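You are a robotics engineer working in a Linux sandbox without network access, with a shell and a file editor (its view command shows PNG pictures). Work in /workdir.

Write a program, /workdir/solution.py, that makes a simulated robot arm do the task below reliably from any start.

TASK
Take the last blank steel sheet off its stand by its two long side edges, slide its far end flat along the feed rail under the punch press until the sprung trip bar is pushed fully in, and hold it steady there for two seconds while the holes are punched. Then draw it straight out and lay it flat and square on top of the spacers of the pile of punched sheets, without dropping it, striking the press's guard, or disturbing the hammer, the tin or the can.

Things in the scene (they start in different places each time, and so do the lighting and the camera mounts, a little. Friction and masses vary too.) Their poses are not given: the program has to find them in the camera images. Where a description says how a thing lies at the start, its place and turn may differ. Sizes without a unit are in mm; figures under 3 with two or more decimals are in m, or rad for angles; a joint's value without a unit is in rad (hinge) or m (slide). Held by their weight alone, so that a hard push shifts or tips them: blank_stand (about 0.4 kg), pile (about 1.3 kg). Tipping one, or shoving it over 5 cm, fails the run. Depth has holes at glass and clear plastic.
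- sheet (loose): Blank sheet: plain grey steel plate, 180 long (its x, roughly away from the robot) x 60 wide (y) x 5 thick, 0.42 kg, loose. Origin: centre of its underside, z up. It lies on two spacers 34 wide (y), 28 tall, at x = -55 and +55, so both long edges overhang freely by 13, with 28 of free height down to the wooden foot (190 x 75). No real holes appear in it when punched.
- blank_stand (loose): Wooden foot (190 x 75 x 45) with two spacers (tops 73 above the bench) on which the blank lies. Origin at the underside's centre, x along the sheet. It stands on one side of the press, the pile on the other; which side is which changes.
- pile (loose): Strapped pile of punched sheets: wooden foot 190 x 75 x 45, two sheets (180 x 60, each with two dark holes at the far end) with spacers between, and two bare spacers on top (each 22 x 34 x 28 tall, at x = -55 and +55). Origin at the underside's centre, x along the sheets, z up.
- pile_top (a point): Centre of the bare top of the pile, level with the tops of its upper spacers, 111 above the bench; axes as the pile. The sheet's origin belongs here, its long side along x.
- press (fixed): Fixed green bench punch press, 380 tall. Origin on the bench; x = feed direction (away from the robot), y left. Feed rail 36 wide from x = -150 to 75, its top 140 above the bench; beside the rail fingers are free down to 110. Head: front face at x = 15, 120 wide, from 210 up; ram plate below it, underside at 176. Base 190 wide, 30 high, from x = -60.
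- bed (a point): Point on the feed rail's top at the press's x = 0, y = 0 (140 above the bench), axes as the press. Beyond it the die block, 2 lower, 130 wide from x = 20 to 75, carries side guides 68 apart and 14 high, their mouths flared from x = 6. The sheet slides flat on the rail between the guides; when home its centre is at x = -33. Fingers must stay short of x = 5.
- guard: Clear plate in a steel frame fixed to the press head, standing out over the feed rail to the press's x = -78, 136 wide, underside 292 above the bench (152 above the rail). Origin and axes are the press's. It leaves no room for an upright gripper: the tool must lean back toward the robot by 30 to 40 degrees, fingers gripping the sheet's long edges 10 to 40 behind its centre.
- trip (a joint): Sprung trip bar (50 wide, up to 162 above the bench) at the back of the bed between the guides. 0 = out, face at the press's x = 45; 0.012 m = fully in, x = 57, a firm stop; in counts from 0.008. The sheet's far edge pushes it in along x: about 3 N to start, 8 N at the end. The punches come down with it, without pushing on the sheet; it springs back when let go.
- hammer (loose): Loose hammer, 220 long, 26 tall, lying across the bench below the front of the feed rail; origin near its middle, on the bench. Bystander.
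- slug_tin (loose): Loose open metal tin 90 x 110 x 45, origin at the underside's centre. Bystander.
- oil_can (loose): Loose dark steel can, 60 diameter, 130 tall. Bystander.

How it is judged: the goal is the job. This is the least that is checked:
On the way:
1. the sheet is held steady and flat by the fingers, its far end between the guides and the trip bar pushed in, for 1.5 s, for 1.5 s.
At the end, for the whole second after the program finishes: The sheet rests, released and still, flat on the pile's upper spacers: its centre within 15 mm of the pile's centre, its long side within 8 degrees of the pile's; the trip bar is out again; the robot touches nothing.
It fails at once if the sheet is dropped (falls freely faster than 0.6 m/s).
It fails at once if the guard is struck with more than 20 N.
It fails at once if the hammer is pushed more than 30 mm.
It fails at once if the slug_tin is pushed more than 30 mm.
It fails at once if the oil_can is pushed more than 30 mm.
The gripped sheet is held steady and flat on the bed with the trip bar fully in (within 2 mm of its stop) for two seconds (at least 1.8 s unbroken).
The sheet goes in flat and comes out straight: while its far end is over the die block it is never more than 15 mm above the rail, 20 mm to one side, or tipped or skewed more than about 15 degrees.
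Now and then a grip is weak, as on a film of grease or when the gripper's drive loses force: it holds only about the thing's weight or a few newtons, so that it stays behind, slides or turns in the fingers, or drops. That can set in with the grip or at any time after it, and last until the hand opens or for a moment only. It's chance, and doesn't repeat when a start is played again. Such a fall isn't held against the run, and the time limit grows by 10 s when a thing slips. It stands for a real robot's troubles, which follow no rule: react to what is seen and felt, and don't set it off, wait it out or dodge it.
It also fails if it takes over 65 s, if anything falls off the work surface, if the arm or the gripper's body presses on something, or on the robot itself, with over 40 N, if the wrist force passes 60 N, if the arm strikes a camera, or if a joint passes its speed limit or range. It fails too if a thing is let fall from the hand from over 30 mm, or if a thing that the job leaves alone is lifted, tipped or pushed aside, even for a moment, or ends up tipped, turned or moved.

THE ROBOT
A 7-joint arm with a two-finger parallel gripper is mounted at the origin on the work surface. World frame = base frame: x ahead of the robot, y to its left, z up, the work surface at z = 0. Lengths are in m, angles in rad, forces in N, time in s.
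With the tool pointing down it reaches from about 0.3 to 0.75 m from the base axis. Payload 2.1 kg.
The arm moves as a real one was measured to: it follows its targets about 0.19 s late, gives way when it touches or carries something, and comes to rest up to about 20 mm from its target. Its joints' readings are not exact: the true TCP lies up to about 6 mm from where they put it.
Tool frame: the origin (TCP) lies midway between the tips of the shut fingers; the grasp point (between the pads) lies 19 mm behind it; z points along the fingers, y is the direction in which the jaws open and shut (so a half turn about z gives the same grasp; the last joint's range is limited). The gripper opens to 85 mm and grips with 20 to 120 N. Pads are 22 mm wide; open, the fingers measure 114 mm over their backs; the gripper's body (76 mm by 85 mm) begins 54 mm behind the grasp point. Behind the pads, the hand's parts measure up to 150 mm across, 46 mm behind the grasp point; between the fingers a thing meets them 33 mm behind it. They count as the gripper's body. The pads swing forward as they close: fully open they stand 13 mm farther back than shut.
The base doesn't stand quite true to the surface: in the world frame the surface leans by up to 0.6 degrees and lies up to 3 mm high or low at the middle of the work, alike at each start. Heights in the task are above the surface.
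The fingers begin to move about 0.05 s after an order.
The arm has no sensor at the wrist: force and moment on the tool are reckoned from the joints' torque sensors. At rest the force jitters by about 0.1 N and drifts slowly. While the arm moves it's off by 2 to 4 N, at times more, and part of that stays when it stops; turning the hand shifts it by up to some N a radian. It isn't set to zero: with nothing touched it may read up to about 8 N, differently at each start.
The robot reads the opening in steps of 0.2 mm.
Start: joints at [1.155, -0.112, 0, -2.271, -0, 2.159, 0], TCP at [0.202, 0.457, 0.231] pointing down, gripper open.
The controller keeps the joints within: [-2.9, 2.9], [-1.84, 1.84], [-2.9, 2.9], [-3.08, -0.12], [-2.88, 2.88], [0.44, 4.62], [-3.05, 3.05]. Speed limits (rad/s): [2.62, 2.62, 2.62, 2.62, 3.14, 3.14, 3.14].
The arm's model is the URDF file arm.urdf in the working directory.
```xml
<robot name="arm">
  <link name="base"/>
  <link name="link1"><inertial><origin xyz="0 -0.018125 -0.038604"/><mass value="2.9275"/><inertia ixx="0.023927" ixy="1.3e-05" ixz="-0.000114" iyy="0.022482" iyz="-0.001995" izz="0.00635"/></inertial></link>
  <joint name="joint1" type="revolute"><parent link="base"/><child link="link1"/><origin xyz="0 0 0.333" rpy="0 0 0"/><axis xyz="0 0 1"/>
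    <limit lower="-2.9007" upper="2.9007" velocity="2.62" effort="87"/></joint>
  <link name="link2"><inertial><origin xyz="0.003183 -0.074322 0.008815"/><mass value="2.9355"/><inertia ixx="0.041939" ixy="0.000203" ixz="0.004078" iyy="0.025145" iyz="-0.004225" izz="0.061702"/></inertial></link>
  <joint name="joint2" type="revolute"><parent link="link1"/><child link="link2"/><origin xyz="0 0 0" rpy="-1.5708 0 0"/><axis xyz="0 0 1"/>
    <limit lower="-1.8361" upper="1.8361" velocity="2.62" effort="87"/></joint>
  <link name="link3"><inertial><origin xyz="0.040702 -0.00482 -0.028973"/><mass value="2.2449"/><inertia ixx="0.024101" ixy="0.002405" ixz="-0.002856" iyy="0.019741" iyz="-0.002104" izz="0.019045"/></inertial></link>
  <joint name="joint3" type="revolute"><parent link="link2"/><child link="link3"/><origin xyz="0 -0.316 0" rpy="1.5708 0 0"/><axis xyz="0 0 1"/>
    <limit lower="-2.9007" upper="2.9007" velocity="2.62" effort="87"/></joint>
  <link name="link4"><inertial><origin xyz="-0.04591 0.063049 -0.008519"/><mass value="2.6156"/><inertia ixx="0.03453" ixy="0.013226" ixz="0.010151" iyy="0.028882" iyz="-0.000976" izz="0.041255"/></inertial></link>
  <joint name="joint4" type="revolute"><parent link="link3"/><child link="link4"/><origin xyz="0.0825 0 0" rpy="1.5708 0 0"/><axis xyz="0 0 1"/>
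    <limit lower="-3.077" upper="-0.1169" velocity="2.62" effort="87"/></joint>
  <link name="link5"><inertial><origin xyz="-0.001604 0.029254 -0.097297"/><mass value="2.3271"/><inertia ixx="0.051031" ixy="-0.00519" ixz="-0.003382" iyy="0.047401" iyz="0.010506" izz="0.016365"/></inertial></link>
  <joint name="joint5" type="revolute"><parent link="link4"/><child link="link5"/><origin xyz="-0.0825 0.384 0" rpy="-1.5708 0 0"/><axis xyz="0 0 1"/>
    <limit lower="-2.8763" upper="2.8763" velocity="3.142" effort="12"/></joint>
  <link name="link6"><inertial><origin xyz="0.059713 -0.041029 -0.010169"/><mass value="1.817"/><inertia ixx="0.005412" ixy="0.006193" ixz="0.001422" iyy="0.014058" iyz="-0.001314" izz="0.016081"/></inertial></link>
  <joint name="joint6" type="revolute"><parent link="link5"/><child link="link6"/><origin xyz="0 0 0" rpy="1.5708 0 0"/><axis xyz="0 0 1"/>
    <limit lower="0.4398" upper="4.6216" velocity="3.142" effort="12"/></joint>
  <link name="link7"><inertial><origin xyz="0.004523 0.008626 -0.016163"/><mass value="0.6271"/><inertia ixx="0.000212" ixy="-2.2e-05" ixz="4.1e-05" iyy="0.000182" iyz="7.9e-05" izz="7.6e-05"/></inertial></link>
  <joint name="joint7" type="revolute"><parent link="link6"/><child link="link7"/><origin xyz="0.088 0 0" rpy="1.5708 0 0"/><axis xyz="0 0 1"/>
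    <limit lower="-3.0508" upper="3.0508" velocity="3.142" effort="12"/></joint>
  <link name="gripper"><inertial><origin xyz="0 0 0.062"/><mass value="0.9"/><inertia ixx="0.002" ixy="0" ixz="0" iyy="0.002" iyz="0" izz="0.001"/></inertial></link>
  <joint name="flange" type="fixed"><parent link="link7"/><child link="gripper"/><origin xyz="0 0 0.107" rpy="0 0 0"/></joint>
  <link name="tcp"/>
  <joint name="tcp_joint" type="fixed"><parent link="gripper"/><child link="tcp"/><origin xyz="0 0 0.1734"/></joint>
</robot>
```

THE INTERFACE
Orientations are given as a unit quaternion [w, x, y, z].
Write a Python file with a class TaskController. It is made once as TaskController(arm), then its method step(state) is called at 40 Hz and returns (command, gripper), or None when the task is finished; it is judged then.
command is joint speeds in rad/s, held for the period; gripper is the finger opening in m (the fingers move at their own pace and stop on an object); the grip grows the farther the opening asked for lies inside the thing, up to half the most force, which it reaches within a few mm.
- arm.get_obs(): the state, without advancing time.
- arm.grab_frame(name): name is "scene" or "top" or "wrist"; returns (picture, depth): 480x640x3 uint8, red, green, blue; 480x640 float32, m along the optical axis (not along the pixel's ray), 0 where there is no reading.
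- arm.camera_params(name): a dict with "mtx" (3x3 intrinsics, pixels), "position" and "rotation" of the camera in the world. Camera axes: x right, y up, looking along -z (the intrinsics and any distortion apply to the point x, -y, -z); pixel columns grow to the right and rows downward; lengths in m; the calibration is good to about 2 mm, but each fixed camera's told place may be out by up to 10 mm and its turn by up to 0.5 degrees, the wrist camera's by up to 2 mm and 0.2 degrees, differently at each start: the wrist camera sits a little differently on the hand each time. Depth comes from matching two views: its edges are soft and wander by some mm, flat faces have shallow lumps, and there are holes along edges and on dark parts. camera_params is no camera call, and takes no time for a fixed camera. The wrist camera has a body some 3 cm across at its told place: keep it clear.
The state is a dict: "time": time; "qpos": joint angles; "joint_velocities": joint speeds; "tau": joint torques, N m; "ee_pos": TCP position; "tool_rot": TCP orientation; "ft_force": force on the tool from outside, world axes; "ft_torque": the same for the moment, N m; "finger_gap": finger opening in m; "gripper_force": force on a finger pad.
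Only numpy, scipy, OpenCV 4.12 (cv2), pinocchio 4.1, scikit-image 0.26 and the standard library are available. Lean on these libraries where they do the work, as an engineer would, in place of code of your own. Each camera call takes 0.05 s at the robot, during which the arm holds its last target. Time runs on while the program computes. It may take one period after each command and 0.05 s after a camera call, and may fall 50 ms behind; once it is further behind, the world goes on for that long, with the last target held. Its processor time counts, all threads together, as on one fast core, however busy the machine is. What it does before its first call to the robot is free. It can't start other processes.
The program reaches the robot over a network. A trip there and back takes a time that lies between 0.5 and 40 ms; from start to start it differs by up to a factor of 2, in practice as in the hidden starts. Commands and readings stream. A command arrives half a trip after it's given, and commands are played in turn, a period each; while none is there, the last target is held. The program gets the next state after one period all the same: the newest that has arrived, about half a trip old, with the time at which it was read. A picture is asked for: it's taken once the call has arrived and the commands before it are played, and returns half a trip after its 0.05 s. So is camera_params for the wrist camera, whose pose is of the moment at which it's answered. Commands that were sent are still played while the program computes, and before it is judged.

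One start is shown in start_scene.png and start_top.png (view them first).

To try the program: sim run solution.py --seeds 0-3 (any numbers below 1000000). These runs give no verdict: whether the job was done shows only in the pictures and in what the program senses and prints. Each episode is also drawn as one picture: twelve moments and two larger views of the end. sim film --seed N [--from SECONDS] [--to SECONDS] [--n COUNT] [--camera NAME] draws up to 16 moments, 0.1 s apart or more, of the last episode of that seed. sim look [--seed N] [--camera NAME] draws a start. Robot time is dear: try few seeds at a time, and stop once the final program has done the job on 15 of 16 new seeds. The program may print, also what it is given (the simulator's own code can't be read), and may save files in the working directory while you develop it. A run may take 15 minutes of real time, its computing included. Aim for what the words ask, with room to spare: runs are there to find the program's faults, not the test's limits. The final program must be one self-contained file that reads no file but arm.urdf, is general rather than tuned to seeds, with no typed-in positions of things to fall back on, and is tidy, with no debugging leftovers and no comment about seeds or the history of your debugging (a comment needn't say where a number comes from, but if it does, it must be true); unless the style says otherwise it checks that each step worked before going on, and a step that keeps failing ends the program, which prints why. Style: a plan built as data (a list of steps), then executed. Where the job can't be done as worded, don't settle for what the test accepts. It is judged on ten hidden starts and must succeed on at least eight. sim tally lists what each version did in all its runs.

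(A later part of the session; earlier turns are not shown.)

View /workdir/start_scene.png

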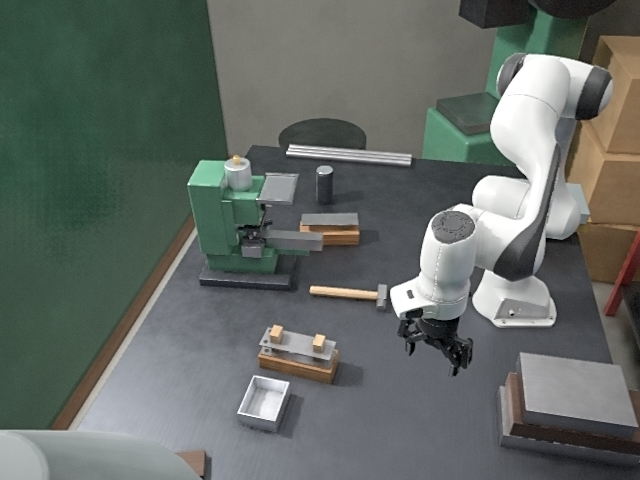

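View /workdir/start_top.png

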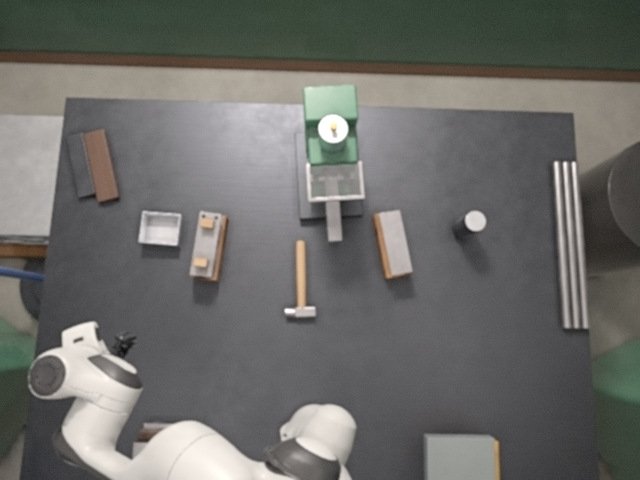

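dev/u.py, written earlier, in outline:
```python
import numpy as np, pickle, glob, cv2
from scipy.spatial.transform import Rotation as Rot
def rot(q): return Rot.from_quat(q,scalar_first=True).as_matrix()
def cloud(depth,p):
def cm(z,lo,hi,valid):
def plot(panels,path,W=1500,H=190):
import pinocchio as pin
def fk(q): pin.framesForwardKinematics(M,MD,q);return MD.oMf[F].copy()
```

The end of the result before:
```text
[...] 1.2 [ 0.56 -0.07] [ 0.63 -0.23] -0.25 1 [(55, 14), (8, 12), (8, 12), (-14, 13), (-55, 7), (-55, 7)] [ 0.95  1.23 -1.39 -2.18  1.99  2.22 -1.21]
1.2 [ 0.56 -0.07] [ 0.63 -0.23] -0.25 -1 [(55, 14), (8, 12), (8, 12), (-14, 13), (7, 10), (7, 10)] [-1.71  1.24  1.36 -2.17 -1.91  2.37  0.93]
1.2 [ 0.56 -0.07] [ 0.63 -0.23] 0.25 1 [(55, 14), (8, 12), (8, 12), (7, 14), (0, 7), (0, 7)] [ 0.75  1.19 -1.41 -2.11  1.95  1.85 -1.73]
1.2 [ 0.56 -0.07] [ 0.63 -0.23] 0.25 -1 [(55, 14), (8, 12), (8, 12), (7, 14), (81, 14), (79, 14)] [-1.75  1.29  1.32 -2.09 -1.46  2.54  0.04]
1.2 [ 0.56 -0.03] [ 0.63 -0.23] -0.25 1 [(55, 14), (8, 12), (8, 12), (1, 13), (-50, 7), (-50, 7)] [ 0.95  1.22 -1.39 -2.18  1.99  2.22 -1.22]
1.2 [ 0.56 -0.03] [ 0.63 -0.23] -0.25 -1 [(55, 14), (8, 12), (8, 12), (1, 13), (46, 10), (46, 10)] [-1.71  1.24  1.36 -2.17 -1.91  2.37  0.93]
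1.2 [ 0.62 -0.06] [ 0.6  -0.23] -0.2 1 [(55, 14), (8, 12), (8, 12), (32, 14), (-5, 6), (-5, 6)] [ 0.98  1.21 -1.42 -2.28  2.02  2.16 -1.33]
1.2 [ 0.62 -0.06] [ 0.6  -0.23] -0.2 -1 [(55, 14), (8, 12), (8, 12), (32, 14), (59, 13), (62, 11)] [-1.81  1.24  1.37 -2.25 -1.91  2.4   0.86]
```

```bash
cd /workdir/dev; cat > hand.py <<'E'
from u import *
im=np.full((800,1600,3),255,np.uint8)
for f in sorted(glob.glob('../data/start*'))[:2]:
    d=pickle.load(open(f,'rb'));st=d['st']
    for n,c in (('scene',(255,0,0)),('top',(0,0,255)),('wrist',(0,140,0))):
        (_,D),p=d[n];P=(cloud(D,p)[D>0]-st['ee_pos'])@rot(st['tool_rot'])
        P=P[(abs(P[:,0])<.18)&(abs(P[:,1])<.18)&(P[:,2]<.03)&(P[:,2]>-.35)]
        for k in (0,1):
            im[(720+P[:,2]*2000).astype(int),(400+800*k+P[:,k]*2000).astype(int)]=c
for i in range(-9,10):
    for k in (0,1): im[::4,400+800*k+40*i]=170 if i else 0
for j in range(18): im[720-40*j,::4]=170 if j%5 else 0
cv2.imwrite('../m.png',cv2.erode(im,np.ones((2,2))))
E
python3 hand.py
```

View /workdir/m.png

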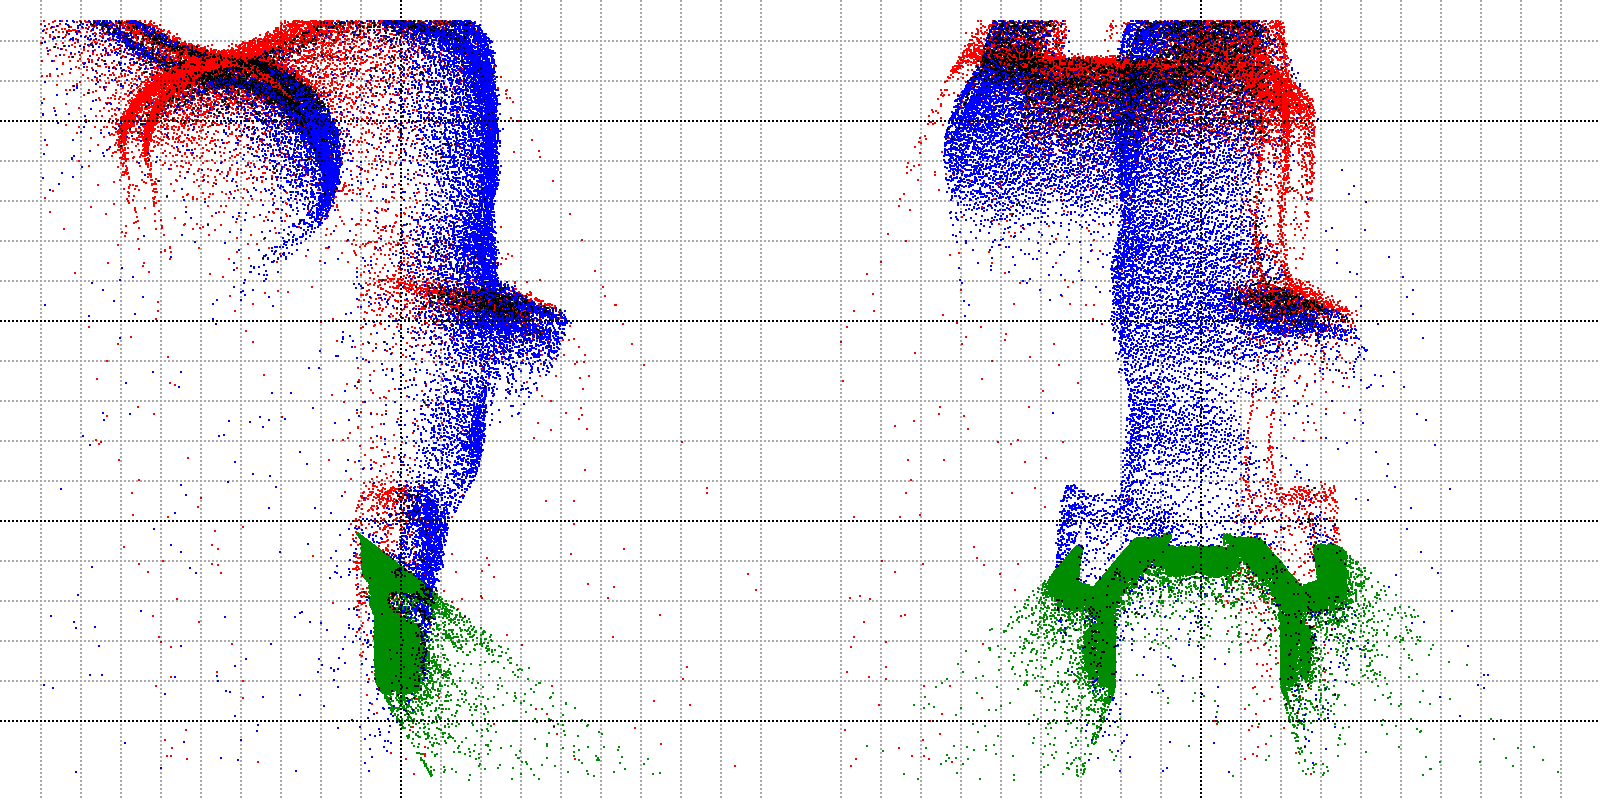

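```bash
cd /workdir/dev; cat > pf.py <<'E'
from u import *
from scipy import ndimage
import time
np.set_printoptions(precision=1,suppress=True,linewidth=170)
def pose(xyz,yaw=0,pitch=0): return pin.SE3(pin.rpy.rpyToMatrix(0,pitch,yaw),np.array(xyz,float))
def local(P,T): return (P-T.translation.astype(np.float32))@T.rotation.astype(np.float32)
def fit_plane(p,tols):
    A=np.c_[p[:,:2],np.ones(len(p))];c=np.array([0,0,np.median(p[:,2])])
    for t in tols:
        keep=abs(A@c-p[:,2])<t
        c=np.linalg.lstsq(A[keep],p[keep,2],rcond=None)[0]
    return c
def onplane(T,c):
    n=np.array([-c[0],-c[1],1]);return T*pin.SE3(pin.Quaternion.FromTwoVectors(np.array([0,0,1.]),n).matrix(),np.array([0,0,c[2]]))
def fit_plate(P,T,length,width):
    L=local(P,T);k=(abs(L[...,0])<length/2)&(abs(L[...,1])<width/2)&(abs(L[...,2])<.015)
    T=onplane(T,fit_plane(L[k][::3],(.006,.003,.0015)))
    L=local(P,T);m=(abs(L[...,2])<.0015)&(abs(L[...,0])<length/2+.03)&(abs(L[...,1])<width/2+.04)
    m=cv2.morphologyEx(cv2.morphologyEx(m.astype(np.uint8),cv2.MORPH_CLOSE,np.ones((3,3))),cv2.MORPH_OPEN,np.ones((3,3)))&m
    lab,n=ndimage.label(m);m=lab==np.bincount(lab[k&(lab>0)]).argmax()
    pts=P[m];T=onplane(T,fit_plane(local(pts[::3],T),(.002,)))
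    for _ in range(2):
        p=local(pts,T);near=np.percentile(p[:,0],.2)
        b=((p[:,0]-near)/.006).astype(int);ids=np.arange(1,int(length/.006)-1)
        lo=ndimage.minimum(p[:,1],b,ids);hi=ndimage.maximum(p[:,1],b,ids);x=near+(ids+.5)*.006
        g=abs(hi-lo-width)<.005
        s,y=np.polyfit(x[g],(lo+hi)[g]/2,1)
        T=T*pose((0,y,0),np.arctan(s))
    p=local(pts,T);b=((p[:,1]+width/2)/(width/10)).astype(int);ids=np.arange(2,8)
    near=np.median(ndimage.minimum(p[:,0],b,ids));far=np.median(ndimage.maximum(p[:,0],b,ids))
    return T*pose((near+length/2,0,0)),g.sum(),np.median((hi-lo)[g])*1e3,(far-near)*1e3,np.std((lo+hi)[g]/2-s*x[g])*1e3
if __name__=='__main__':
 G={'2721':dict(sheet=(.602,-.282,.053),pile=(.491,.291,.035),press=(.570,.071,.155)),'2871':dict(sheet=(.6145,.235,.046),pile=(.629,-.228,.148),press=(.661,.027,.02))}
 for k,g in G.items():
  log,fr=pickle.load(open(f'../data/exp1_0.{k}.pkl','rb'))
  for n,z,dx,l,w in(('sheet',.078,0,.18,.06),('pile',.083,0,.18,.06),('press',.14,-.075,.15,.036)):
    for v in('_hi','_lo'):
        (im,D),p,st=fr[n+v];P=cloud(D,p).astype(np.float32);t0=time.time()
        T,*r=fit_plate(P,pose((*g[n][:2],z),g[n][2])*pose((dx,0,0)),l,w);t0=time.time()-t0
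        c=fit_plane(P[(D>0)&(abs(P[...,2])<.02)][::5],(.01,.005,.003))
        B=onplane(pose((0,0,0),pin.rpy.matrixToRpy(T.rotation)[2]),fit_plane(local(P[(D>0)&(abs(P[...,2])<.02)][::5],pose((0,0,0),pin.rpy.matrixToRpy(T.rotation)[2])),(.01,.005,.003)))
        print(k,n+v,T.translation*1e3,np.degrees(pin.rpy.matrixToRpy(T.rotation)).round(2).tolist(),np.array(r),'bench',np.degrees(pin.rpy.matrixToRpy(B.rotation))[:2],'h %.1f'%(B.actInv(T.translation)[2]*1e3),'%.0fms'%(t0*1e3))
        L=local(P,T*pose((-dx,0,0))).reshape(-1,3)*1e3
        if n=='pile':
            for s in(-1,1):
                q=L[(abs(L[:,2]-28)<2)&(abs(L[:,0]-55*s)<30)&(abs(L[:,1])<30)];print('     spacer',np.percentile(q,[1,99],axis=0).mean(0),np.median(q[:,2]))
        if n=='press':
            q=L[(abs(L[:,1])<15)&(L[:,2]>8)&(L[:,2]<18)&(L[:,0]>20)&(L[:,0]<70)];print('     trip',len(q),np.percentile(q[:,0],[10,50,90]))
            q=L[(abs(L[:,1])<30)&(L[:,2]>38)&(L[:,2]<46)&(L[:,0]>0)&(L[:,0]<70)];print('     ram',len(q),np.percentile(q[:,0],[10,50,90]))
            for s in(-1,1):
                q=L[(L[:,1]*s>25)&(L[:,1]*s<60)&(L[:,2]>6)&(L[:,2]<15)&(L[:,0]>25)&(L[:,0]<50)];print('     guide',len(q),np.percentile(q[:,1],[10,50,90]))
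E
python3 pf.py
```

```text
2721 sheet_hi [ 611.6 -300.8   79.1] [-1.54, 0.15, 5.02] [ 28.   57.8 178.2   0.2] bench [-1.5  0.2] h 77.9 64ms
2721 sheet_lo [ 610.4 -297.6   78.9] [-1.91, 0.33, 5.15] [ 28.   58.1 179.5   0.2] bench [-1.8  0.3] h 77.8 58ms
2721 pile_hi [505.2 277.5  82.5] [-0.87, -0.32, 2.55] [ 28.   57.8 134.4   0.2] bench [-0.9 -0.4] h 82.8 52ms
     spacer [-55.9   0.1  27.8] 27.804682
     spacer [53.5  0.2 27.6] 27.640242
2721 pile_lo [501.6 278.9  81.8] [-1.21, -0.19, 2.41] [ 28.   57.8 136.    0.2] bench [-1.1 -0.1] h 82.7 48ms
     spacer [-55.    0.2  27.6] 27.86481
     spacer [54.5  0.2 27.2] 27.367311
2721 press_hi [505.9  44.  139.8] [-1.53, 0.03, 8.76] [ 23.   34.4 172.    0.3] bench [-1.2 -0. ] h 139.8 45ms
     trip 333 [44.4 45.4 46.3]
     ram 745 [19.4 20.3 21.2]
     guide 289 [-50.2 -41.5 -34. ]
     guide 260 [34.8 42.6 50.4]
2721 press_lo [505.9  44.6 140.1] [-1.57, -0.02, 8.51] [ 23.   34.3 172.1   0.2] bench [-1.4 -0.1] h 139.7 51ms
     trip 426 [44.9 45.8 46.9]
     ram 939 [19.7 20.6 21.6]
     guide 261 [-49.4 -39.9 -33.8]
     guide 242 [34.9 42.  50.4]
2871 sheet_hi [607.7 232.8  76.1] [-0.96, -0.24, 4.75] [ 28.   57.8 178.8   0.3] bench [-0.9 -0.2] h 78.0 50ms
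2871 sheet_lo [604.1 235.   75.7] [-1.11, -0.02, 4.72] [ 28.   58.6 180.9   0.2] bench [-1.1 -0. ] h 78.0 56ms
2871 pile_hi [ 618.8 -230.1   82.3] [-1.28, 0.38, 9.71] [ 28.   57.8 134.6   0.3] bench [-1.2  0.4] h 83.0 45ms
     spacer [-55.8   0.1  27.8] 27.770107
     spacer [53.6  0.1 27.7] 27.834496
2871 pile_lo [ 617.9 -228.5   82.5] [-1.44, 0.44, 9.6] [ 28.   58.2 136.3   0.2] bench [-1.5  0.4] h 83.0 48ms
     spacer [-55.1  -0.   27.6] 27.817598
     spacer [54.4 -0.2 27.4] 27.531282
2871 press_hi [579.7  27.1 139.1] [-0.79, -0.09, 3.89] [ 23.   34.  185.7   0.2] bench [-1.1 -0.1] h 140.1 45ms
     trip 338 [45.  45.9 46.9]
     ram 772 [19.9 20.8 21.8]
     guide 293 [-50.7 -41.6 -34.2]
     guide 294 [34.1 42.7 50. ]
2871 press_lo [578.3  28.1 138.5] [-1.37, 0.02, 3.89] [ 23.   34.6 187.3   0.2] bench [-1.1  0.1] h 140.1 46ms
     trip 455 [45.1 46.1 47.1]
     ram 1033 [20.1 21.1 22. ]
     guide 285 [-49.6 -41.6 -34.4]
     guide 303 [34.1 40.2 49.2]
```

```bash
cd /workdir; cat > solution.py <<'E'
"""Feed a blank steel sheet into a bench punch press, then stack it on the pile.

The job is a list of steps (PLAN, at the end of the file). Each step is a generator that
yields once per control period and raises Fault when its check fails. After a fault the
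program finds out where the sheet is and goes on with the matching list in RECOVERY.

Units are m, rad, N and s. Poses are pinocchio SE3 in the world frame unless named otherwise.
"""
from collections import Counter, deque, namedtuple

import cv2
import numpy as np
import pinocchio as pin
from scipy import ndimage
from scipy.interpolate import CubicSpline

DT = 0.025

# The things. The "bed" frame lies on the rail's top at the press's origin.
SHEET_LENGTH, SHEET_WIDTH, SHEET_THICKNESS = 0.180, 0.060, 0.005
SHEET_WEIGHT = 0.42 * 9.81
STAND_HEIGHT, PILE_HEIGHT, SPACER_HEIGHT, SPACER_X = 0.073, 0.111, 0.028, 0.055
RAIL_HEIGHT, RAIL_WIDTH, RAIL_FRONT = 0.140, 0.036, 0.150
HOME_X = -0.033         # the sheet's centre on the bed with the trip bar at its stop
ENTRY_X = -0.103        # the sheet's centre on the bed with its far end short of the guides
PRESS_BOXES = np.array([            # lowest and highest corners, bed frame
    [(-0.078, -0.068, 0.152), (0.015, 0.068, 0.165)],       # guard
    [(0.015, -0.065, -0.140), (0.200, 0.065, 0.240)],       # die block, head and column
    [(-0.150, -0.018, -0.030), (0.075, 0.018, 0.000)]])     # rail

# The grip.
LEAN = np.radians(37)
GRIP_BEHIND = 0.027     # from the sheet's centre
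PAD_DEPTH = 0.020       # how far behind the TCP the sheet crosses the pads
OPEN, SHUT = 0.080, 0.045

# The job.
CARRY_HEIGHT = 0.038    # of the sheet above the rail
PUSH_FORCE = 13.0       # the trip bar's spring takes 8 N at its stop
HOLD_TIME = 2.4
BUMP_FORCE = 16.0
MAX_FAILURES = 3        # of any one step


class Fault(Exception):
    """A step's check failed."""


def require(condition, reason):
    if not condition:
        raise Fault(reason)


# ---------------------------------------------------------------------------- geometry

def pose(x=0.0, y=0.0, z=0.0, yaw=0.0, pitch=0.0, roll=0.0):
    return pin.SE3(pin.rpy.rpyToMatrix(roll, pitch, yaw), np.array([x, y, z], float))


def raised(frame, height):
    return pose(z=height) * frame


def yaw_of(frame):
    return np.arctan2(frame.rotation[1, 0], frame.rotation[0, 0])


def tilt_of(frame):
    return np.arccos(np.clip(frame.rotation[2, 2], -1, 1))


def pose_error(goal, frame):
    """The shift and the turn, in world axes, that take frame to goal."""
    return np.r_[goal.translation - frame.translation, pin.log3(goal.rotation @ frame.rotation.T)]


def local(points, frame):
    return (points - frame.translation.astype(np.float32)) @ frame.rotation.astype(np.float32)


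def grip_pose(behind, lean, depth):
    """The tool in the frame of the sheet that it holds."""
    return pose(-behind, 0, SHEET_THICKNESS / 2, pitch=-lean, roll=np.pi) * pose(z=depth)


GRIP = grip_pose(GRIP_BEHIND, LEAN, PAD_DEPTH)


# ---------------------------------------------------------------------------- vision

class Camera:
    def __init__(self, arm, name):
        self.arm, self.name = arm, name
        params = arm.camera_params(name)
        mtx = params["mtx"]
        rows, cols = np.mgrid[:480, :640]
        self.rays = np.dstack([(cols - mtx[0, 2]) / mtx[0, 0], (mtx[1, 2] - rows) / mtx[1, 1],
                               -np.ones(rows.shape)]).astype(np.float32)
        self.told_pose = pin.SE3(pin.Quaternion(*params["rotation"]).normalized().matrix(),
                                 np.asarray(params["position"], float))

    def cloud(self, camera_pose):
        """An image of points; pixels without a reading are NaN."""
        depth = self.arm.grab_frame(self.name)[1]
        points = self.rays * np.where(depth > 0, depth, np.float32(np.nan))[..., None]
        return cv2.transform(points, camera_pose.homogeneous[:3])


def in_box(points, *half_sizes):
    return np.logical_and.reduce([abs(points[..., i]) < h for i, h in enumerate(half_sizes)])


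def fit_plane(points, frame, tolerances):
    """Lift and tip frame onto the plane that most of the points lie in."""
    require(len(points) > 50, "no flat face in sight")
    p = local(points, frame).astype(float)
    design = np.c_[p[:, :2], np.ones(len(p))]
    plane = np.array([0, 0, np.median(p[:, 2])])
    for tolerance in tolerances:
        near = abs(design @ plane - p[:, 2]) < tolerance
        plane = np.linalg.lstsq(design[near], p[near, 2], rcond=None)[0]
    turn = pin.Quaternion.FromTwoVectors(np.array([0, 0, 1.0]), np.r_[-plane[:2], 1])
    return frame * pin.SE3(turn.matrix(), np.array([0, 0, plane[2]]))


def bounding_rectangle(points):
    """Centre, length, width and heading (away from the robot) of points seen along z."""
    centre, (length, width), angle = cv2.minAreaRect(np.ascontiguousarray(points[:, :2], np.float32))
    if length < width:
        length, width, angle = width, length, angle + 90
    return np.array(centre), length, width, np.radians((angle + 90) % 180 - 90)


def regions(mask, min_pixels):
    labels, _ = ndimage.label(mask)
    sizes = np.bincount(labels.ravel())
    return [labels == i for i in np.flatnonzero(sizes >= min_pixels) if i > 0]


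def survey_bench(cloud):
    """Rough poses of the stand's top, the bed and the pile's top, from the overhead cloud."""
    ahead = in_box(local(cloud, pose(x=0.62)), 0.32, 0.55)
    bench = fit_plane(cloud[ahead & (abs(cloud[..., 2]) < 0.04)][::7], pose(), (0.02, 0.01, 0.006))
    height = cv2.medianBlur(np.where(ahead, local(cloud, bench)[..., 2], 0).astype(np.float32), 3)

    def layer(low, high, min_pixels):
        mask = ndimage.binary_opening((height > low) & (height < high), np.ones((3, 3)))
        return regions(mask & ahead, min_pixels)

    heads = layer(0.27, 0.42, 1000)
    require(heads, "the press is not in sight")
    head = np.median(cloud[max(heads, key=np.sum)][:, :2], axis=0)
    rails = []
    for region in layer(RAIL_HEIGHT - 0.015, RAIL_HEIGHT + 0.015, 100):
        centre, length, width, _ = bounding_rectangle(cloud[region])
        if length > 0.065 and width < 0.048 and np.linalg.norm(head - centre) < 0.27:
            dx, dy = head - centre
            rails.append(pose(*centre, RAIL_HEIGHT, np.arctan2(dy, dx)) * pose(RAIL_FRONT - length / 2))
    require(len(rails) == 1, "the feed rail is not in sight")

    stacks = []
    for region in layer(STAND_HEIGHT - 0.008, PILE_HEIGHT + 0.012, 500):
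        centre, length, width, yaw = bounding_rectangle(cloud[region])
        if abs(length - SHEET_LENGTH) < 0.03 and abs(width - SHEET_WIDTH) < 0.025:
            stacks.append((np.percentile(height[region], 95), pose(*centre, yaw=yaw)))
    require(len(stacks) == 2, "the stand and the pile are not both in sight")
    (_, stand), (_, pile) = sorted(stacks, key=lambda stack: stack[0])
    return {"stand": raised(stand, STAND_HEIGHT), "bed": rails[0], "pile": raised(pile, PILE_HEIGHT)}


def fit_plate(cloud, guess, length, width):
    """The pose of a rectangular top face near guess, from its plane, long edges and near end."""
    slice_length, edge_loss = 0.006, 0.0005     # soft depth edges shrink a face a little
    seeds = in_box(local(cloud, guess), length / 2, width / 2 + 0.02, 0.015)
    frame = fit_plane(cloud[seeds][::5], guess, (0.006, 0.003, 0.0015))
    flat = in_box(local(cloud, frame), length / 2 + 0.05, width / 2 + 0.05, 0.0015).astype(np.uint8)
    kernel = np.ones((3, 3), np.uint8)
    flat &= cv2.morphologyEx(cv2.morphologyEx(flat, cv2.MORPH_CLOSE, kernel), cv2.MORPH_OPEN, kernel)
    faces = regions(flat, 1000)
    require(faces, "no flat face in sight")
    points = cloud[max(faces, key=lambda face: (face & seeds).sum())]
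    frame = fit_plane(points[::5], frame, (0.005,))
    slices = np.arange(1, int(length / slice_length) - 1)
    for _ in range(2):
        x, y, _ = local(points, frame).T
        start = np.percentile(x, 0.2)
        labels = ((x - start) / slice_length).astype(int)
        right, left = ndimage.extrema(y, labels, slices)[:2]
        whole = abs(left - right - width + 0.002) < 0.004
        require(whole.sum() >= len(slices) / 3, "the face in sight has the wrong outline")
        slope, offset = np.polyfit(start + (slices[whole] + 0.5) * slice_length, (left + right)[whole] / 2, 1)
        frame = frame * pose(y=offset, yaw=np.arctan(slope))
    x, y, _ = local(points, frame).T
    near_end = np.median(ndimage.minimum(x, (10 * (y / width + 0.5)).astype(int), np.arange(2, 8)))
    return frame * pose(near_end - edge_loss + length / 2)


def fit_sheet(cloud, guess):
    top = pose(z=SHEET_THICKNESS)
    return fit_plate(cloud, guess * top, SHEET_LENGTH, SHEET_WIDTH) * top.inverse()


def fit_bed(cloud, guess):
    middle = pose(-RAIL_FRONT / 2)
    return fit_plate(cloud, guess * middle, RAIL_FRONT, RAIL_WIDTH) * middle.inverse()


def fit_pile(cloud, guess):
    below = pose(z=-SPACER_HEIGHT)
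    top = fit_plate(cloud, guess * below, SHEET_LENGTH, SHEET_WIDTH) * below.inverse()
    for x in (-SPACER_X, SPACER_X):
        require(in_box(local(cloud, top * pose(x)), 0.011, 0.017, 0.003).sum() > 100,
                "the pile's spacers are not in sight")
    return top


def fit_held_sheet(cloud, camera):
    """The pose of the sheet between the pads, however it has turned; all in the tool frame."""
    pads = pose(z=-PAD_DEPTH)
    p = local(cloud[::3, ::3], pads)
    palm = (p[..., 2] < -0.028) & (abs(p[..., 0]) < 0.045)
    p = p[in_box(p, 0.13, 0.02, 0.13) & ~palm]
    require(len(p) > 30, "the sheet is not in sight between the fingers")
    best = (0, None, None)
    offsets = np.linspace(-0.026, 0.026, 53)
    for lean in np.radians(np.arange(-45, 90, 1.5)):
        heights = p @ np.array([np.sin(lean), 0, -np.cos(lean)])
        votes = np.convolve(np.histogram(heights, offsets)[0], np.ones(4), "same") * (1 - 8 * abs(offsets[1:]))
        if votes.max() > best[0]:
            best = (votes.max(), lean, offsets[votes.argmax()])
    require(best[0] > 30, "the sheet is not in sight between the fingers")
    _, lean, offset = best
    face = pads * pose(pitch=-lean, roll=np.pi).inverse() * pose(z=offset)
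    on_face = local(p, pads.inverse() * face)
    near_end = np.percentile(on_face[abs(on_face[:, 2]) < 0.004, 0], 1)
    camera_height = face.actInv(camera.translation)[2]
    seen_at = np.interp(camera_height, (-0.01, 0.01), (0, SHEET_THICKNESS))
    sheet = face * pose(near_end + SHEET_LENGTH / 2, 0, -seen_at)
    return fit_sheet(cloud, sheet) if camera_height > 0.028 else sheet


# ---------------------------------------------------------------------------- the arm

class Kinematics:
    """With the elbow up, the leaned tool sits at a singularity; so the elbow is kept out to a side."""

    ELBOW_LEFT = np.array([1.2, 1.1, -1.4, -2.4, 1.8, 2.3, -1.3])
    MIRROR = np.array([-1, 1, -1, 1, -1, 1, -1])
    BALLS = [       # joint, centre, radius: a rough hull of the forearm and the hand
        (5, (0, 0, -0.22), 0.06), (5, (0, 0.03, -0.16), 0.05), (5, (0, 0.07, -0.10), 0.04),
        (5, (0, 0.08, -0.05), 0.045), (5, (0, 0.075, 0), 0.055), (6, (0, 0, 0), 0.055),
        (6, (0.088, 0.03, 0), 0.05), (6, (0.088, -0.01, 0), 0.05), (7, (0, 0, 0.07), 0.046),
        (7, (0.052, 0.052, 0.085), 0.026), (7, (0, 0, 0.13), 0.043), (7, (0, 0, 0.18), 0.043)]

    def __init__(self):
        self.model = pin.buildModelFromUrdf("arm.urdf")
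        self.data = self.model.createData()
        self.tcp = self.model.getFrameId("tcp")

    def tool(self, q):
        pin.framesForwardKinematics(self.model, self.data, q)
        return self.data.oMf[self.tcp].copy()

    def jacobian(self, q):
        return pin.computeFrameJacobian(self.model, self.data, q, self.tcp, pin.LOCAL_WORLD_ALIGNED)

    def solve(self, goal, q, elbow_pull=0.0):
        """Joints near q for the tool at goal, the elbow drawn part of the way to its usual height."""
        step = np.zeros(7)
        step[1] = min(elbow_pull, 1) * (self.ELBOW_LEFT[1] - q[1])
        for _ in range(40):
            jac = self.jacobian(q)
            error = pose_error(goal, self.tool(q))
            step += jac.T @ np.linalg.solve(jac @ jac.T + 1e-5 * np.eye(6), error - jac @ step)
            size = abs(step).max()
            q, step = q + step * 0.3 / max(size, 0.3), np.zeros(7)
            if size < 1e-5:
                break
        inside = (q > self.model.lowerPositionLimit + 0.06) & (q < self.model.upperPositionLimit - 0.06)
        require(size < 1e-3 and inside.all(), "a pose is out of reach")
        return q

    def posture(self, goal, elbow_left):
        q = self.ELBOW_LEFT * (1 if elbow_left else self.MIRROR)
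        q[0] += np.arctan2(goal.translation[1], goal.translation[0])
        for _ in range(4):
            q = self.solve(goal, q, 1)
        return q

    def clearance(self, q, bed):
        """The least distance between the arm and the press."""
        pin.forwardKinematics(self.model, self.data, q)
        centres = np.array([bed.actInv(self.data.oMi[j].act(np.array(c, float))) for j, c, _ in self.BALLS])
        gaps = [np.linalg.norm(centres - np.clip(centres, *box), axis=1) for box in PRESS_BOXES]
        return (np.array(gaps) - [radius for *_, radius in self.BALLS]).min()

    def inertial_torque(self, q, acceleration):
        rest = np.zeros(7)
        return (pin.rnea(self.model, self.data, q, rest, acceleration).copy()
                - pin.rnea(self.model, self.data, q, rest, rest))


class Servo:
    """Makes the soft, sticky arm follow a joint reference.

    The arm acts as a spring and damper between its target and its joints. The torque that the
    reference needs is turned into a lead of the target, and an integrated wrench does the rest.
    """

    JOINT_SPRING = np.diag([40.0, 30, 50, 25, 35, 25, 10])
    TOOL_SPRING = np.diag([400.0, 400, 400, 15, 15, 15])
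    JOINT_DAMPER = np.diag([2.0, 5, 4.5, 4, 2.5, 1.2, 0.7])
    TOOL_DAMPER = np.diag([38.0, 38, 38, 2, 2, 2])
    FRICTION = np.array([0.55, 0.6, 0.5, 0.8, 0.6, 0.8, 0.35])
    DELAY = 5                   # periods
    INTEGRAL_GAIN = 4.0         # 1/s
    DEAD_BAND = np.repeat([0.0003, 0.002], 3)
    WRENCH_LIMIT = np.repeat([30.0, 6.0], 3)

    def __init__(self, kinematics, q):
        self.kin = kinematics
        self.q, self.target = q.copy(), q.copy()
        self.history = deque([q.copy()] * (self.DELAY + 1), maxlen=self.DELAY + 1)
        self.sliding = np.zeros(7)      # the way each joint last moved, -1 to 1
        self.wrench = np.zeros(6)
        self.load = np.zeros(6)         # the wrench that carries the sheet
        self.error = np.zeros(6)
        self.steer = np.eye(6)          # picks the part of the error that is corrected

    def command(self, measured):
        q, (before, last) = self.q, list(self.history)[-2:]
        velocity = (q - last) / DT
        acceleration = np.clip((q - 2 * last + before) / DT ** 2, -6, 6)
        self.history.append(q.copy())
        self.sliding = np.clip(self.sliding + (q - last) / 0.003, -1, 1)

        jac = self.kin.jacobian(q)
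        give = np.linalg.inv(self.JOINT_SPRING + jac.T @ self.TOOL_SPRING @ jac)
        self.error = pose_error(self.kin.tool(self.history[0]), self.kin.tool(measured))
        error = self.steer @ (self.error - np.clip(self.error, -self.DEAD_BAND, self.DEAD_BAND))
        correction = self.steer @ np.linalg.solve(jac @ give @ jac.T, error)
        self.wrench = np.clip(self.wrench + self.INTEGRAL_GAIN * DT * correction,
                              -self.WRENCH_LIMIT, self.WRENCH_LIMIT)
        torque = (self.kin.inertial_torque(q, acceleration) + self.FRICTION * self.sliding
                  + (self.JOINT_DAMPER + jac.T @ self.TOOL_DAMPER @ jac) @ velocity
                  + jac.T @ (self.wrench + self.load + 0.4 * correction))

        model = self.kin.model
        goal = np.clip(q + give @ torque, model.lowerPositionLimit + 0.02, model.upperPositionLimit - 0.02)
        speed = (goal - self.target) / DT
        speed /= max(1, (abs(speed) / (0.8 * model.velocityLimit)).max())
        self.target = self.target + speed * DT
        return speed

    def stop_at(self, q):
        self.q = q.copy()
        self.history.extend([self.q] * len(self.history))

    def yield_along(self, *directions):
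        """Leave the position along these perpendicular directions to what the sheet touches."""
        self.steer = np.eye(6)
        for direction in directions:
            self.steer[:3, :3] -= np.outer(direction, direction)


def ease(u):
    u = np.clip(u, 0, 1)
    return u ** 3 * (10 - 15 * u + 6 * u * u)


def timed(knots, duration):
    """Joints for each period along evenly timed knots, slowed if any joint would pass 1.4 rad/s."""
    spline = CubicSpline(np.linspace(0, 1, len(knots)), knots, bc_type="clamped")
    duration = max(duration, abs(spline(np.linspace(0, 1, 100), 1)).max() / 1.4)
    return spline(np.linspace(0, 1, int(duration / DT) + 2)[1:])


def plan_path(kin, q, waypoints, acceleration):
    """Joints for each period along straight legs with rounded corners."""
    start = previous = kin.tool(q)
    legs, end, last_duration = [], 0.0, 0.0
    for waypoint in waypoints:
        move = pose_error(waypoint, previous)
        length = np.linalg.norm(move * (1, 1, 1, 0.2, 0.2, 0.2))
        duration = max(np.sqrt(5.8 * length / acceleration), 0.2)
        begin = end - 0.45 * min(duration, last_duration)
        legs.append((move, begin, duration))
        previous, end, last_duration = waypoint, begin + duration, duration
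    knots, previous = [q], start
    for time in np.linspace(0, end, int(end / 0.06) + 3)[1:]:
        goal = start
        for move, begin, duration in legs:
            part = move * ease((time - begin) / duration)
            goal = pin.SE3(pin.exp3(part[3:]) @ goal.rotation, goal.translation + part[:3])
        knots.append(kin.solve(goal, knots[-1], 6 * np.linalg.norm(goal.translation - previous.translation)))
        previous = goal
    return timed(knots, end)


# ---------------------------------------------------------------------------- the job

class Job:
    """What the program knows of the bench, and the actions that the plan is made of."""

    VIEWS = {       # the tool in the frame of what it looks at: near to where it will work
        "stand": pose(-0.035, 0, 0.062, pitch=-LEAN, roll=np.pi),
        "pile": pose(-0.040, 0, 0.055, pitch=-LEAN, roll=np.pi),
        "bed": pose(-0.125, 0, 0.040, pitch=-LEAN, roll=np.pi)}

    def __init__(self, arm, kinematics, state):
        self.arm, self.kin, self.state = arm, kinematics, state
        self.servo = Servo(self.kin, np.array(state["qpos"]))
        self.wrist = Camera(arm, "wrist")
        self.mount = self.tool().inverse() * self.wrist.told_pose
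        self.forces = deque([np.array(state["ft_force"])], maxlen=4)
        self.opening = OPEN
        self.places = {}        # where a sheet's origin lies on the stand and on the pile; the bed
        self.sheet = None       # the sheet, when last seen lying free
        self.held = None        # the sheet in the tool frame, while it is gripped
        self.punched = False
        self.slide_force = 0.0  # what the force reading along the rail is without the trip bar

    # ---- senses

    def sense(self, state):
        self.state = state
        self.forces.append(np.array(state["ft_force"]))

    def tool(self):
        return self.kin.tool(np.array(self.state["qpos"]))

    def force(self):
        return np.mean(self.forces, axis=0)

    def gripping(self):
        return abs(self.state["finger_gap"] - SHEET_WIDTH) < 0.004

    def sheet_on(self, place):
        """The held sheet in the frame of a place, by the joints' readings."""
        return self.places[place].inverse() * self.tool() * self.held

    def wrist_cloud(self):
        return self.wrist.cloud(self.tool() * self.mount)

    def see_held(self):
        return fit_held_sheet(self.wrist.cloud(self.mount), self.mount)

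    def check_grip(self):
        """Look whether the sheet still sits in the fingers as it did when they closed."""
        seen = self.see_held()
        slip = self.held.inverse() * seen
        shift = np.linalg.norm(self.held.inverse().translation - seen.inverse().translation)
        require(shift < 0.004 and tilt_of(slip) < np.radians(3),
                f"the sheet has slid {1000 * shift:.0f} mm and turned {np.degrees(tilt_of(slip)):.0f} deg in the fingers")
        return seen

    # ---- motions

    def tick(self):
        yield
        require(self.held is None or self.gripping(), "the sheet has left the fingers")

    def pause(self, duration):
        for _ in range(round(duration / DT)):
            yield from self.tick()

    def follow(self, path, until=None):
        """Play a joint path; stop early, and return True, once until() holds."""
        start_force = self.force()
        for q in path:
            self.servo.q = q
            yield from self.tick()
            if until is not None and until():
                return True
            require(np.linalg.norm(self.force() - start_force) < BUMP_FORCE, "the hand has bumped into something")
        return False

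    def move(self, *waypoints, acceleration=0.8):
        yield from self.follow(plan_path(self.kin, self.servo.q, waypoints, acceleration))

    def creep(self, shift, speed, until):
        """Move at an even, slow speed; returns whether until() came true."""
        start = self.kin.tool(self.servo.q)
        count = max(int(np.linalg.norm(shift) / speed / DT), 1)
        travel = np.cumsum(ease(np.arange(1, count + 5) / 8))
        path = [self.servo.q]
        for fraction in travel / travel[-1]:
            path.append(self.kin.solve(pose(*(shift * fraction)) * start, path[-1]))
        return (yield from self.follow(path[1:] + path[-1:] * 12, until))

    def settle(self, tolerance=0.001):
        """Wait until the tool has come to rest at its reference."""
        yield from self.pause(Servo.DELAY * DT)
        for _ in range(round(1.5 / DT)):
            error = self.servo.steer @ self.servo.error
            speed = self.kin.jacobian(self.servo.q) @ self.state["joint_velocities"]
            if (np.linalg.norm(error[:3]) < tolerance and np.linalg.norm(error[3:]) < 8 * tolerance
                    and np.linalg.norm(speed[:3]) < 0.005):
                return
            yield from self.tick()
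        require(np.linalg.norm(error[:3]) < 0.005, "the arm does not reach its goal")

    def travel(self, goal):
        """Go to a tool pose; to get from beside the press to before it, pass behind the guard."""
        bed = self.places["bed"]
        lane = (pose(ENTRY_X, 0, CARRY_HEIGHT) * GRIP).translation
        ends = [bed.inverse() * self.kin.tool(self.servo.q), bed.inverse() * goal]
        waypoints = []
        if abs(ends[0].translation[1] - ends[1].translation[1]) > 0.06:
            for end in ends:
                x, y, z = end.translation
                corner = np.array([min(x, lane[0]), y, max(z, lane[2])])
                if np.linalg.norm(corner - end.translation) > 0.01:
                    waypoints.append(bed * pin.SE3(end.rotation, corner))
        yield from self.move(*waypoints, goal)

    def take_weight(self, share):
        """Let the arm bear this share of the sheet's weight."""
        force = np.array([0, 0, share * SHEET_WEIGHT])
        lever = self.tool().rotation @ self.held.translation if share else np.zeros(3)
        self.servo.load = np.r_[force, np.cross(lever, force)]

    def touch_down(self, goal, force):
        """From just above goal, sink until what lies below pushes back with this force."""
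        start_force = self.force()[2]
        drop = self.kin.tool(self.servo.q).translation[2] - goal.translation[2] + 0.005
        touched = yield from self.creep(np.array([0, 0, -drop]), 0.018, lambda: self.force()[2] - start_force > force)
        require(touched, "nothing is felt below")
        self.servo.yield_along(np.array([0, 0, 1.0]))

    def close_fingers(self):
        self.opening = SHUT
        for _ in range(round(1.5 / DT)):
            yield
            if self.gripping() and self.state["gripper_force"] > 40:
                break
        yield from self.pause(0.15)
        require(self.gripping(), "the fingers did not close on the sheet")

    def open_fingers(self):
        self.held, self.opening = None, OPEN
        self.take_weight(0)
        for _ in range(round(1.5 / DT)):
            yield
            if self.state["finger_gap"] > OPEN - 0.005:
                return
        raise Fault("the fingers did not open")

    # ---- steps

    def survey(self):
        top = Camera(self.arm, "top")
        self.places = survey_bench(top.cloud(top.told_pose))
        yield

    def swing_out(self):
        """Put the elbow out on the side that keeps the wrist clear of the press."""
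        bed = self.places["bed"]
        work = [self.places[place] * tool for place in ("stand", "pile") for tool in (GRIP, self.VIEWS[place])]
        left, right = (min(self.kin.clearance(self.kin.posture(tool, side), bed) for tool in work)
                       for side in (True, False))
        x, y, z = bed.actInv(self.places["pile"].translation)
        staging = bed * pose(min(x - 0.04, -0.16), y, 0.08, pitch=-LEAN, roll=np.pi)
        start, goal = self.servo.q, self.kin.posture(staging, elbow_left=left > min(right, 0.05))
        yield from self.follow(timed(start + np.outer(ease(np.linspace(0, 1, 30)), goal - start), 2.0))

    def look_at(self, place, fit):
        yield from self.travel(self.places[place] * self.VIEWS[place])
        yield from self.settle(0.003)
        self.places[place] = fit(self.wrist_cloud(), self.places[place])

    def look_at_blank(self):
        yield from self.look_at("stand", fit_sheet)
        self.sheet = self.places["stand"]

    def grip(self):
        goal = self.sheet * GRIP
        above = max(self.tool().translation[2] - goal.translation[2], 0) * 0.6
        yield from self.move(raised(goal, above), goal, acceleration=0.4)
        yield from self.settle()
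        yield from self.close_fingers()
        self.held = self.see_held()
        off = self.held * GRIP
        require(np.linalg.norm(off.translation) < 0.008 and tilt_of(off) < np.radians(3), "the sheet is gripped askew")

    def lift(self):
        self.take_weight(1)
        yield from self.move(raised(self.kin.tool(self.servo.q), 0.018), acceleration=0.4)
        yield from self.settle(0.003)
        self.held = self.check_grip()

    def carry_to_press(self):
        yield from self.travel(self.places["bed"] * pose(ENTRY_X, 0, CARRY_HEIGHT) * self.held.inverse())
        yield from self.settle(0.003)
        self.held = self.check_grip()

    def lay_on_rail(self):
        goal = self.places["bed"] * pose(ENTRY_X) * self.held.inverse()
        yield from self.move(raised(goal, 0.005), acceleration=0.4)
        yield from self.settle()
        yield from self.touch_down(goal, 3.0)

    def feed(self):
        """Slide the sheet along the rail, then lean on the trip bar until it is at its stop."""
        along, _, up = self.places["bed"].rotation.T
        self.servo.yield_along(up)
        sheet_x = lambda: self.sheet_on("bed").translation[0]
        readings = []

        def pushing():
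            if sheet_x() < HOME_X - 0.018:
                readings.append(-self.force() @ along)
            self.slide_force = np.median(readings[-20:] or [self.slide_force])
            return self.push() > PUSH_FORCE - 4

        yield from self.creep(along * (HOME_X - sheet_x()), 0.035, pushing)
        self.servo.yield_along(along, up)
        for _ in range(round(2.5 / DT)):
            self.servo.wrench[:3] += along * 3 * DT * (PUSH_FORCE + 1 - self.push())
            yield from self.tick()
            require(sheet_x() < HOME_X + 0.005, "the fingers slide along the sheet")
            if self.push() > PUSH_FORCE:
                break
        require(self.push() > PUSH_FORCE - 2, "the trip bar's stop is not felt")
        require(sheet_x() > HOME_X - 0.004, "the sheet jams short of home")

    def push(self):
        return -self.force() @ self.places["bed"].rotation[:, 0] - self.slide_force

    def hold(self):
        self.servo.steer = np.zeros((6, 6))
        yield from self.pause(0.2)
        start = self.sheet_on("bed")
        require(tilt_of(start) < np.radians(4), "the sheet does not lie flat on the bed")
        for _ in range(round(HOLD_TIME / DT)):
            yield from self.tick()
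            moved = np.linalg.norm(self.sheet_on("bed").translation - start.translation)
            require(moved < 0.002 and self.push() > PUSH_FORCE - 4, "the sheet gives way while it is held")
        self.check_grip()
        self.punched = True

    def ease_off(self):
        """Stop leaning on the trip bar."""
        along, _, up = self.places["bed"].rotation.T
        self.servo.wrench[:3] -= along * max(self.push() - 3, 0)
        self.servo.yield_along(up)

    def draw_out(self):
        self.ease_off()
        along = self.places["bed"].rotation[:, 0]
        reference = self.kin.tool(self.servo.q)
        sheet_x = self.places["bed"].actInv((reference * self.held).translation)[0]
        yield from self.move(pose(*(along * (ENTRY_X - sheet_x))) * reference, acceleration=0.25)
        yield from self.settle(0.003)
        self.check_grip()
        self.servo.yield_along()
        yield from self.move(self.places["bed"] * pose(ENTRY_X, 0, CARRY_HEIGHT) * self.held.inverse())

    def carry_to(self, place):
        yield from self.travel(self.places[place] * pose(z=0.035) * self.held.inverse())
        yield from self.settle(0.003)
        self.held = self.check_grip()

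    def lay_on(self, place):
        goal = self.places[place] * self.held.inverse()
        yield from self.move(raised(goal, 0.005), acceleration=0.4)
        yield from self.settle(0.0015)
        yield from self.touch_down(goal, 4.0)
        self.sheet = self.tool() * self.held

    def release(self):
        yield from self.open_fingers()
        self.servo.yield_along()
        here = self.kin.tool(self.servo.q)
        yield from self.move(raised(here, 0.035), raised(here, 0.06) * pose(z=-0.015))
        yield from self.settle(0.003)

    def inspect_pile(self):
        self.sheet = fit_sheet(self.wrist_cloud(), self.sheet)
        off = self.places["pile"].inverse() * self.sheet
        require(np.linalg.norm(off.translation) < 0.009 and abs(yaw_of(off)) < np.radians(4)
                and tilt_of(off) < np.radians(3), "the sheet does not lie square on the pile")
        print(f"stacked {1000 * np.linalg.norm(off.translation[:2]):.1f} mm and {np.degrees(yaw_of(off)):.1f} deg off")
        yield


Step = namedtuple("Step", "name action args", defaults=[()])

PLAN = [
    Step("survey the bench", Job.survey),
    Step("swing the elbow out", Job.swing_out),
    Step("look at the pile", Job.look_at, ("pile", fit_pile)),
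    Step("look at the press", Job.look_at, ("bed", fit_bed)),
    Step("look at the blank", Job.look_at_blank),
    Step("grip the sheet", Job.grip),
    Step("lift the sheet", Job.lift),
    Step("carry it to the press", Job.carry_to_press),
    Step("lay it on the rail", Job.lay_on_rail),
    Step("feed it home", Job.feed),
    Step("hold it for the punch", Job.hold),
    Step("draw it out", Job.draw_out),
    Step("carry it to the pile", Job.carry_to, ("pile",)),
    Step("lay it on the pile", Job.lay_on, ("pile",)),
    Step("let go", Job.release),
    Step("inspect the pile", Job.inspect_pile),
]


def execute(job):
    for step in PLAN:
        try:
            yield from step.action(job, *step.args)
        except Fault as fault:
            print(f"{job.state['time']:.1f} s, {step.name}: {fault}")
            return


class TaskController:
    def __init__(self, arm):
        kinematics = Kinematics()
        self.job = Job(arm, kinematics, arm.get_obs())
        self.program = execute(self.job)

    def step(self, state):
        self.job.sense(state)
        try:
            next(self.program)
        except StopIteration:
            return None
        return self.job.servo.command(np.array(state["qpos"])), self.job.opening
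E
cat > dev/tail.py <<'E'

# ---- development logging
import pickle as _pk
_LOG=[];_FR=[];_EV=[]
_TC=TaskController
def _wrap(step):
    def act(job,*a):
        _EV.append((job.state['time'],step.name));return (yield from step.action(job,*a))
    return step._replace(action=act)
_lists=[PLAN]+list(globals().get('RECOVERY',{}).values())
for _l in _lists: _l[:]=[_wrap(s) for s in _l]
class _Arm:
    def __init__(s,a): s.a=a;s.get_obs=a.get_obs;s.camera_params=a.camera_params
    def grab_frame(s,n):
        f=s.a.grab_frame(n);_FR.append((n,s.job.state,f,_EV[-1][1] if _EV else ''));return f
class TaskController(_TC):
    def __init__(s,arm):
        a=_Arm(arm);super().__init__(a);a.job=s.job;s.top=arm.camera_params('top');s.tag='%.4f'%s.top['position'][0];print('tag',s.tag)
    def step(s,st):
        j=s.job
        try: r=super().step(st)
        except Exception:
            import traceback;print(traceback.format_exc());r=None
        H=lambda T:None if T is None else T.homogeneous
        _LOG.append(dict(st,ref=j.servo.q.copy(),tgt=j.servo.target.copy(),err=j.servo.error.copy(),W=j.servo.wrench.copy(),held=H(j.held),op=j.opening))
        if r is None or (st['time']>64 and len(_LOG)%40==0):
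            _pk.dump(dict(log=_LOG,fr=_FR,ev=_EV,places={k:H(v) for k,v in j.places.items()},mount=H(j.mount),rays=j.wrist.rays,top=s.top),open(f'/workdir/data/run_{s.tag}.pkl','wb'))
        if r is None: print(' | '.join('%.1f %s'%e for e in _EV))
        return r
E
cat > dev/go.sh <<'E'
#!/bin/bash
cd /workdir; cat solution.py $2 dev/tail.py > dev/logged.py; sim run dev/logged.py --seeds $1
E
chmod +x dev/go.sh
cat > dev/offl.py <<'E'
import sys,os;os.chdir('/workdir');sys.path.insert(0,'/workdir');sys.path.insert(0,'/workdir/dev')
from solution import *
import u,glob,pickle,time
np.set_printoptions(precision=3,suppress=True,linewidth=170)
for f in sorted(glob.glob('data/start*')):
    d=pickle.load(open(f,'rb'));(im,D),p=d['top'];P=u.cloud(np.where(D>0,D,np.nan),p).astype(np.float32);t=time.time()
    print({k:(v.translation,round(np.degrees(yaw_of(v)),1)) for k,v in survey_bench(P).items()},time.time()-t)
# kinematic dry run over random layouts
class Fake(Job):
    def __init__(s,kin):
        s.kin=kin;s.servo=Servo(kin,np.array([1.155,-.112,0,-2.271,0,2.159,0]));s.held=None;s.rec=[]
    def follow(s,path,until=None):
        s.rec.append(path);s.servo.q=path[-1];yield
kin=Kinematics();rng=np.random.default_rng(1);res=[]
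for i in range(200):
    sg=rng.choice([-1,1]);j=Fake(kin)
    j.places=dict(bed=pose(rng.uniform(.56,.68),rng.uniform(-.07,.07),.14,rng.uniform(-.16,.16)),stand=pose(rng.uniform(.48,.64),sg*rng.uniform(.22,.33),.073,rng.uniform(-.25,.25)),pile=pose(rng.uniform(.48,.64),-sg*rng.uniform(.22,.33),.111,rng.uniform(-.25,.25)))
    P=j.places
    try:
        for g in [j.swing_out()]+[j.travel(P[k]*j.VIEWS[k]) for k in('pile','bed','stand')]+[j.move(P['stand']*GRIP),j.move(P['stand']*pose(z=.018)*GRIP),j.travel(P['bed']*pose(ENTRY_X,0,CARRY_HEIGHT)*GRIP),j.move(P['bed']*pose(ENTRY_X)*GRIP),j.move(P['bed']*pose(HOME_X)*GRIP),j.move(P['bed']*pose(ENTRY_X)*GRIP,P['bed']*pose(ENTRY_X,0,CARRY_HEIGHT)*GRIP),j.travel(P['pile']*pose(z=.035)*GRIP),j.move(P['pile']*GRIP)]: list(g)
    except Fault as e: print(i,e,len(j.rec));continue
    res.append(([min(kin.clearance(q,P['bed']) for q in r[::3]) for r in j.rec],[len(r)*DT for r in j.rec],j.servo.q[2]<0,np.array([kin.tool(q).translation for q in j.rec[0]])))
c=np.array([r[0] for r in res])*1e3;T=np.array([r[1] for r in res])
print('left',np.mean([r[2] for r in res]));print('clear',np.percentile(c,[0,2,10],axis=0).round());print('T',np.percentile(T,[50,100],axis=0))
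for s in (0,1): print('swing minz',s,min(r[3][:,2].min() for r in res if r[2]==s),'minr',min(np.hypot(*r[3][:,:2].T).min() for r in res if r[2]==s))
E
python3 dev/offl.py
```

```text
{'stand': (array([ 0.603, -0.282,  0.073]), np.float64(4.2)), 'bed': (array([0.57 , 0.067, 0.14 ]), np.float64(6.3)), 'pile': (array([0.491, 0.291, 0.111]), np.float64(2.2))} 0.1409924030303955
{'stand': (array([ 0.603, -0.304,  0.073]), np.float64(10.9)), 'bed': (array([0.619, 0.061, 0.14 ]), np.float64(-4.9)), 'pile': (array([0.54 , 0.319, 0.111]), np.float64(3.7))} 0.07463192939758301
{'stand': (array([0.613, 0.234, 0.073]), np.float64(2.7)), 'bed': (array([0.661, 0.03 , 0.14 ]), np.float64(3.0)), 'pile': (array([ 0.629, -0.227,  0.111]), np.float64(8.1))} 0.10569167137145996
{'stand': (array([ 0.577, -0.276,  0.073]), np.float64(2.8)), 'bed': (array([ 0.626, -0.03 ,  0.14 ]), np.float64(-8.4)), 'pile': (array([0.613, 0.284, 0.111]), np.float64(-13.0))} 0.09591317176818848
left 0.895
clear [[-50.  47.  47.  42.  40.  46.  41.  30.  21.  21.  33.  31.]
 [-44.  68.  65.  68.  57.  57.  63.  30.  21.  21.  60.  55.]
 [-26. 107.  68.  68.  77.  78.  65.  30.  21.  21.  65.  79.]]
T [[2.45  0.825 1.613 1.8   0.775 0.375 1.95  0.525 0.725 1.025 1.775 0.525]
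 [5.325 1.475 3.025 3.375 0.775 0.375 4.675 0.525 0.725 1.025 2.825 0.525]]
swing minz 0 -0.02643344438798445 minr 0.3106125636585415
swing minz 1 -0.02509257364078074 minr 0.28702295406183803
```

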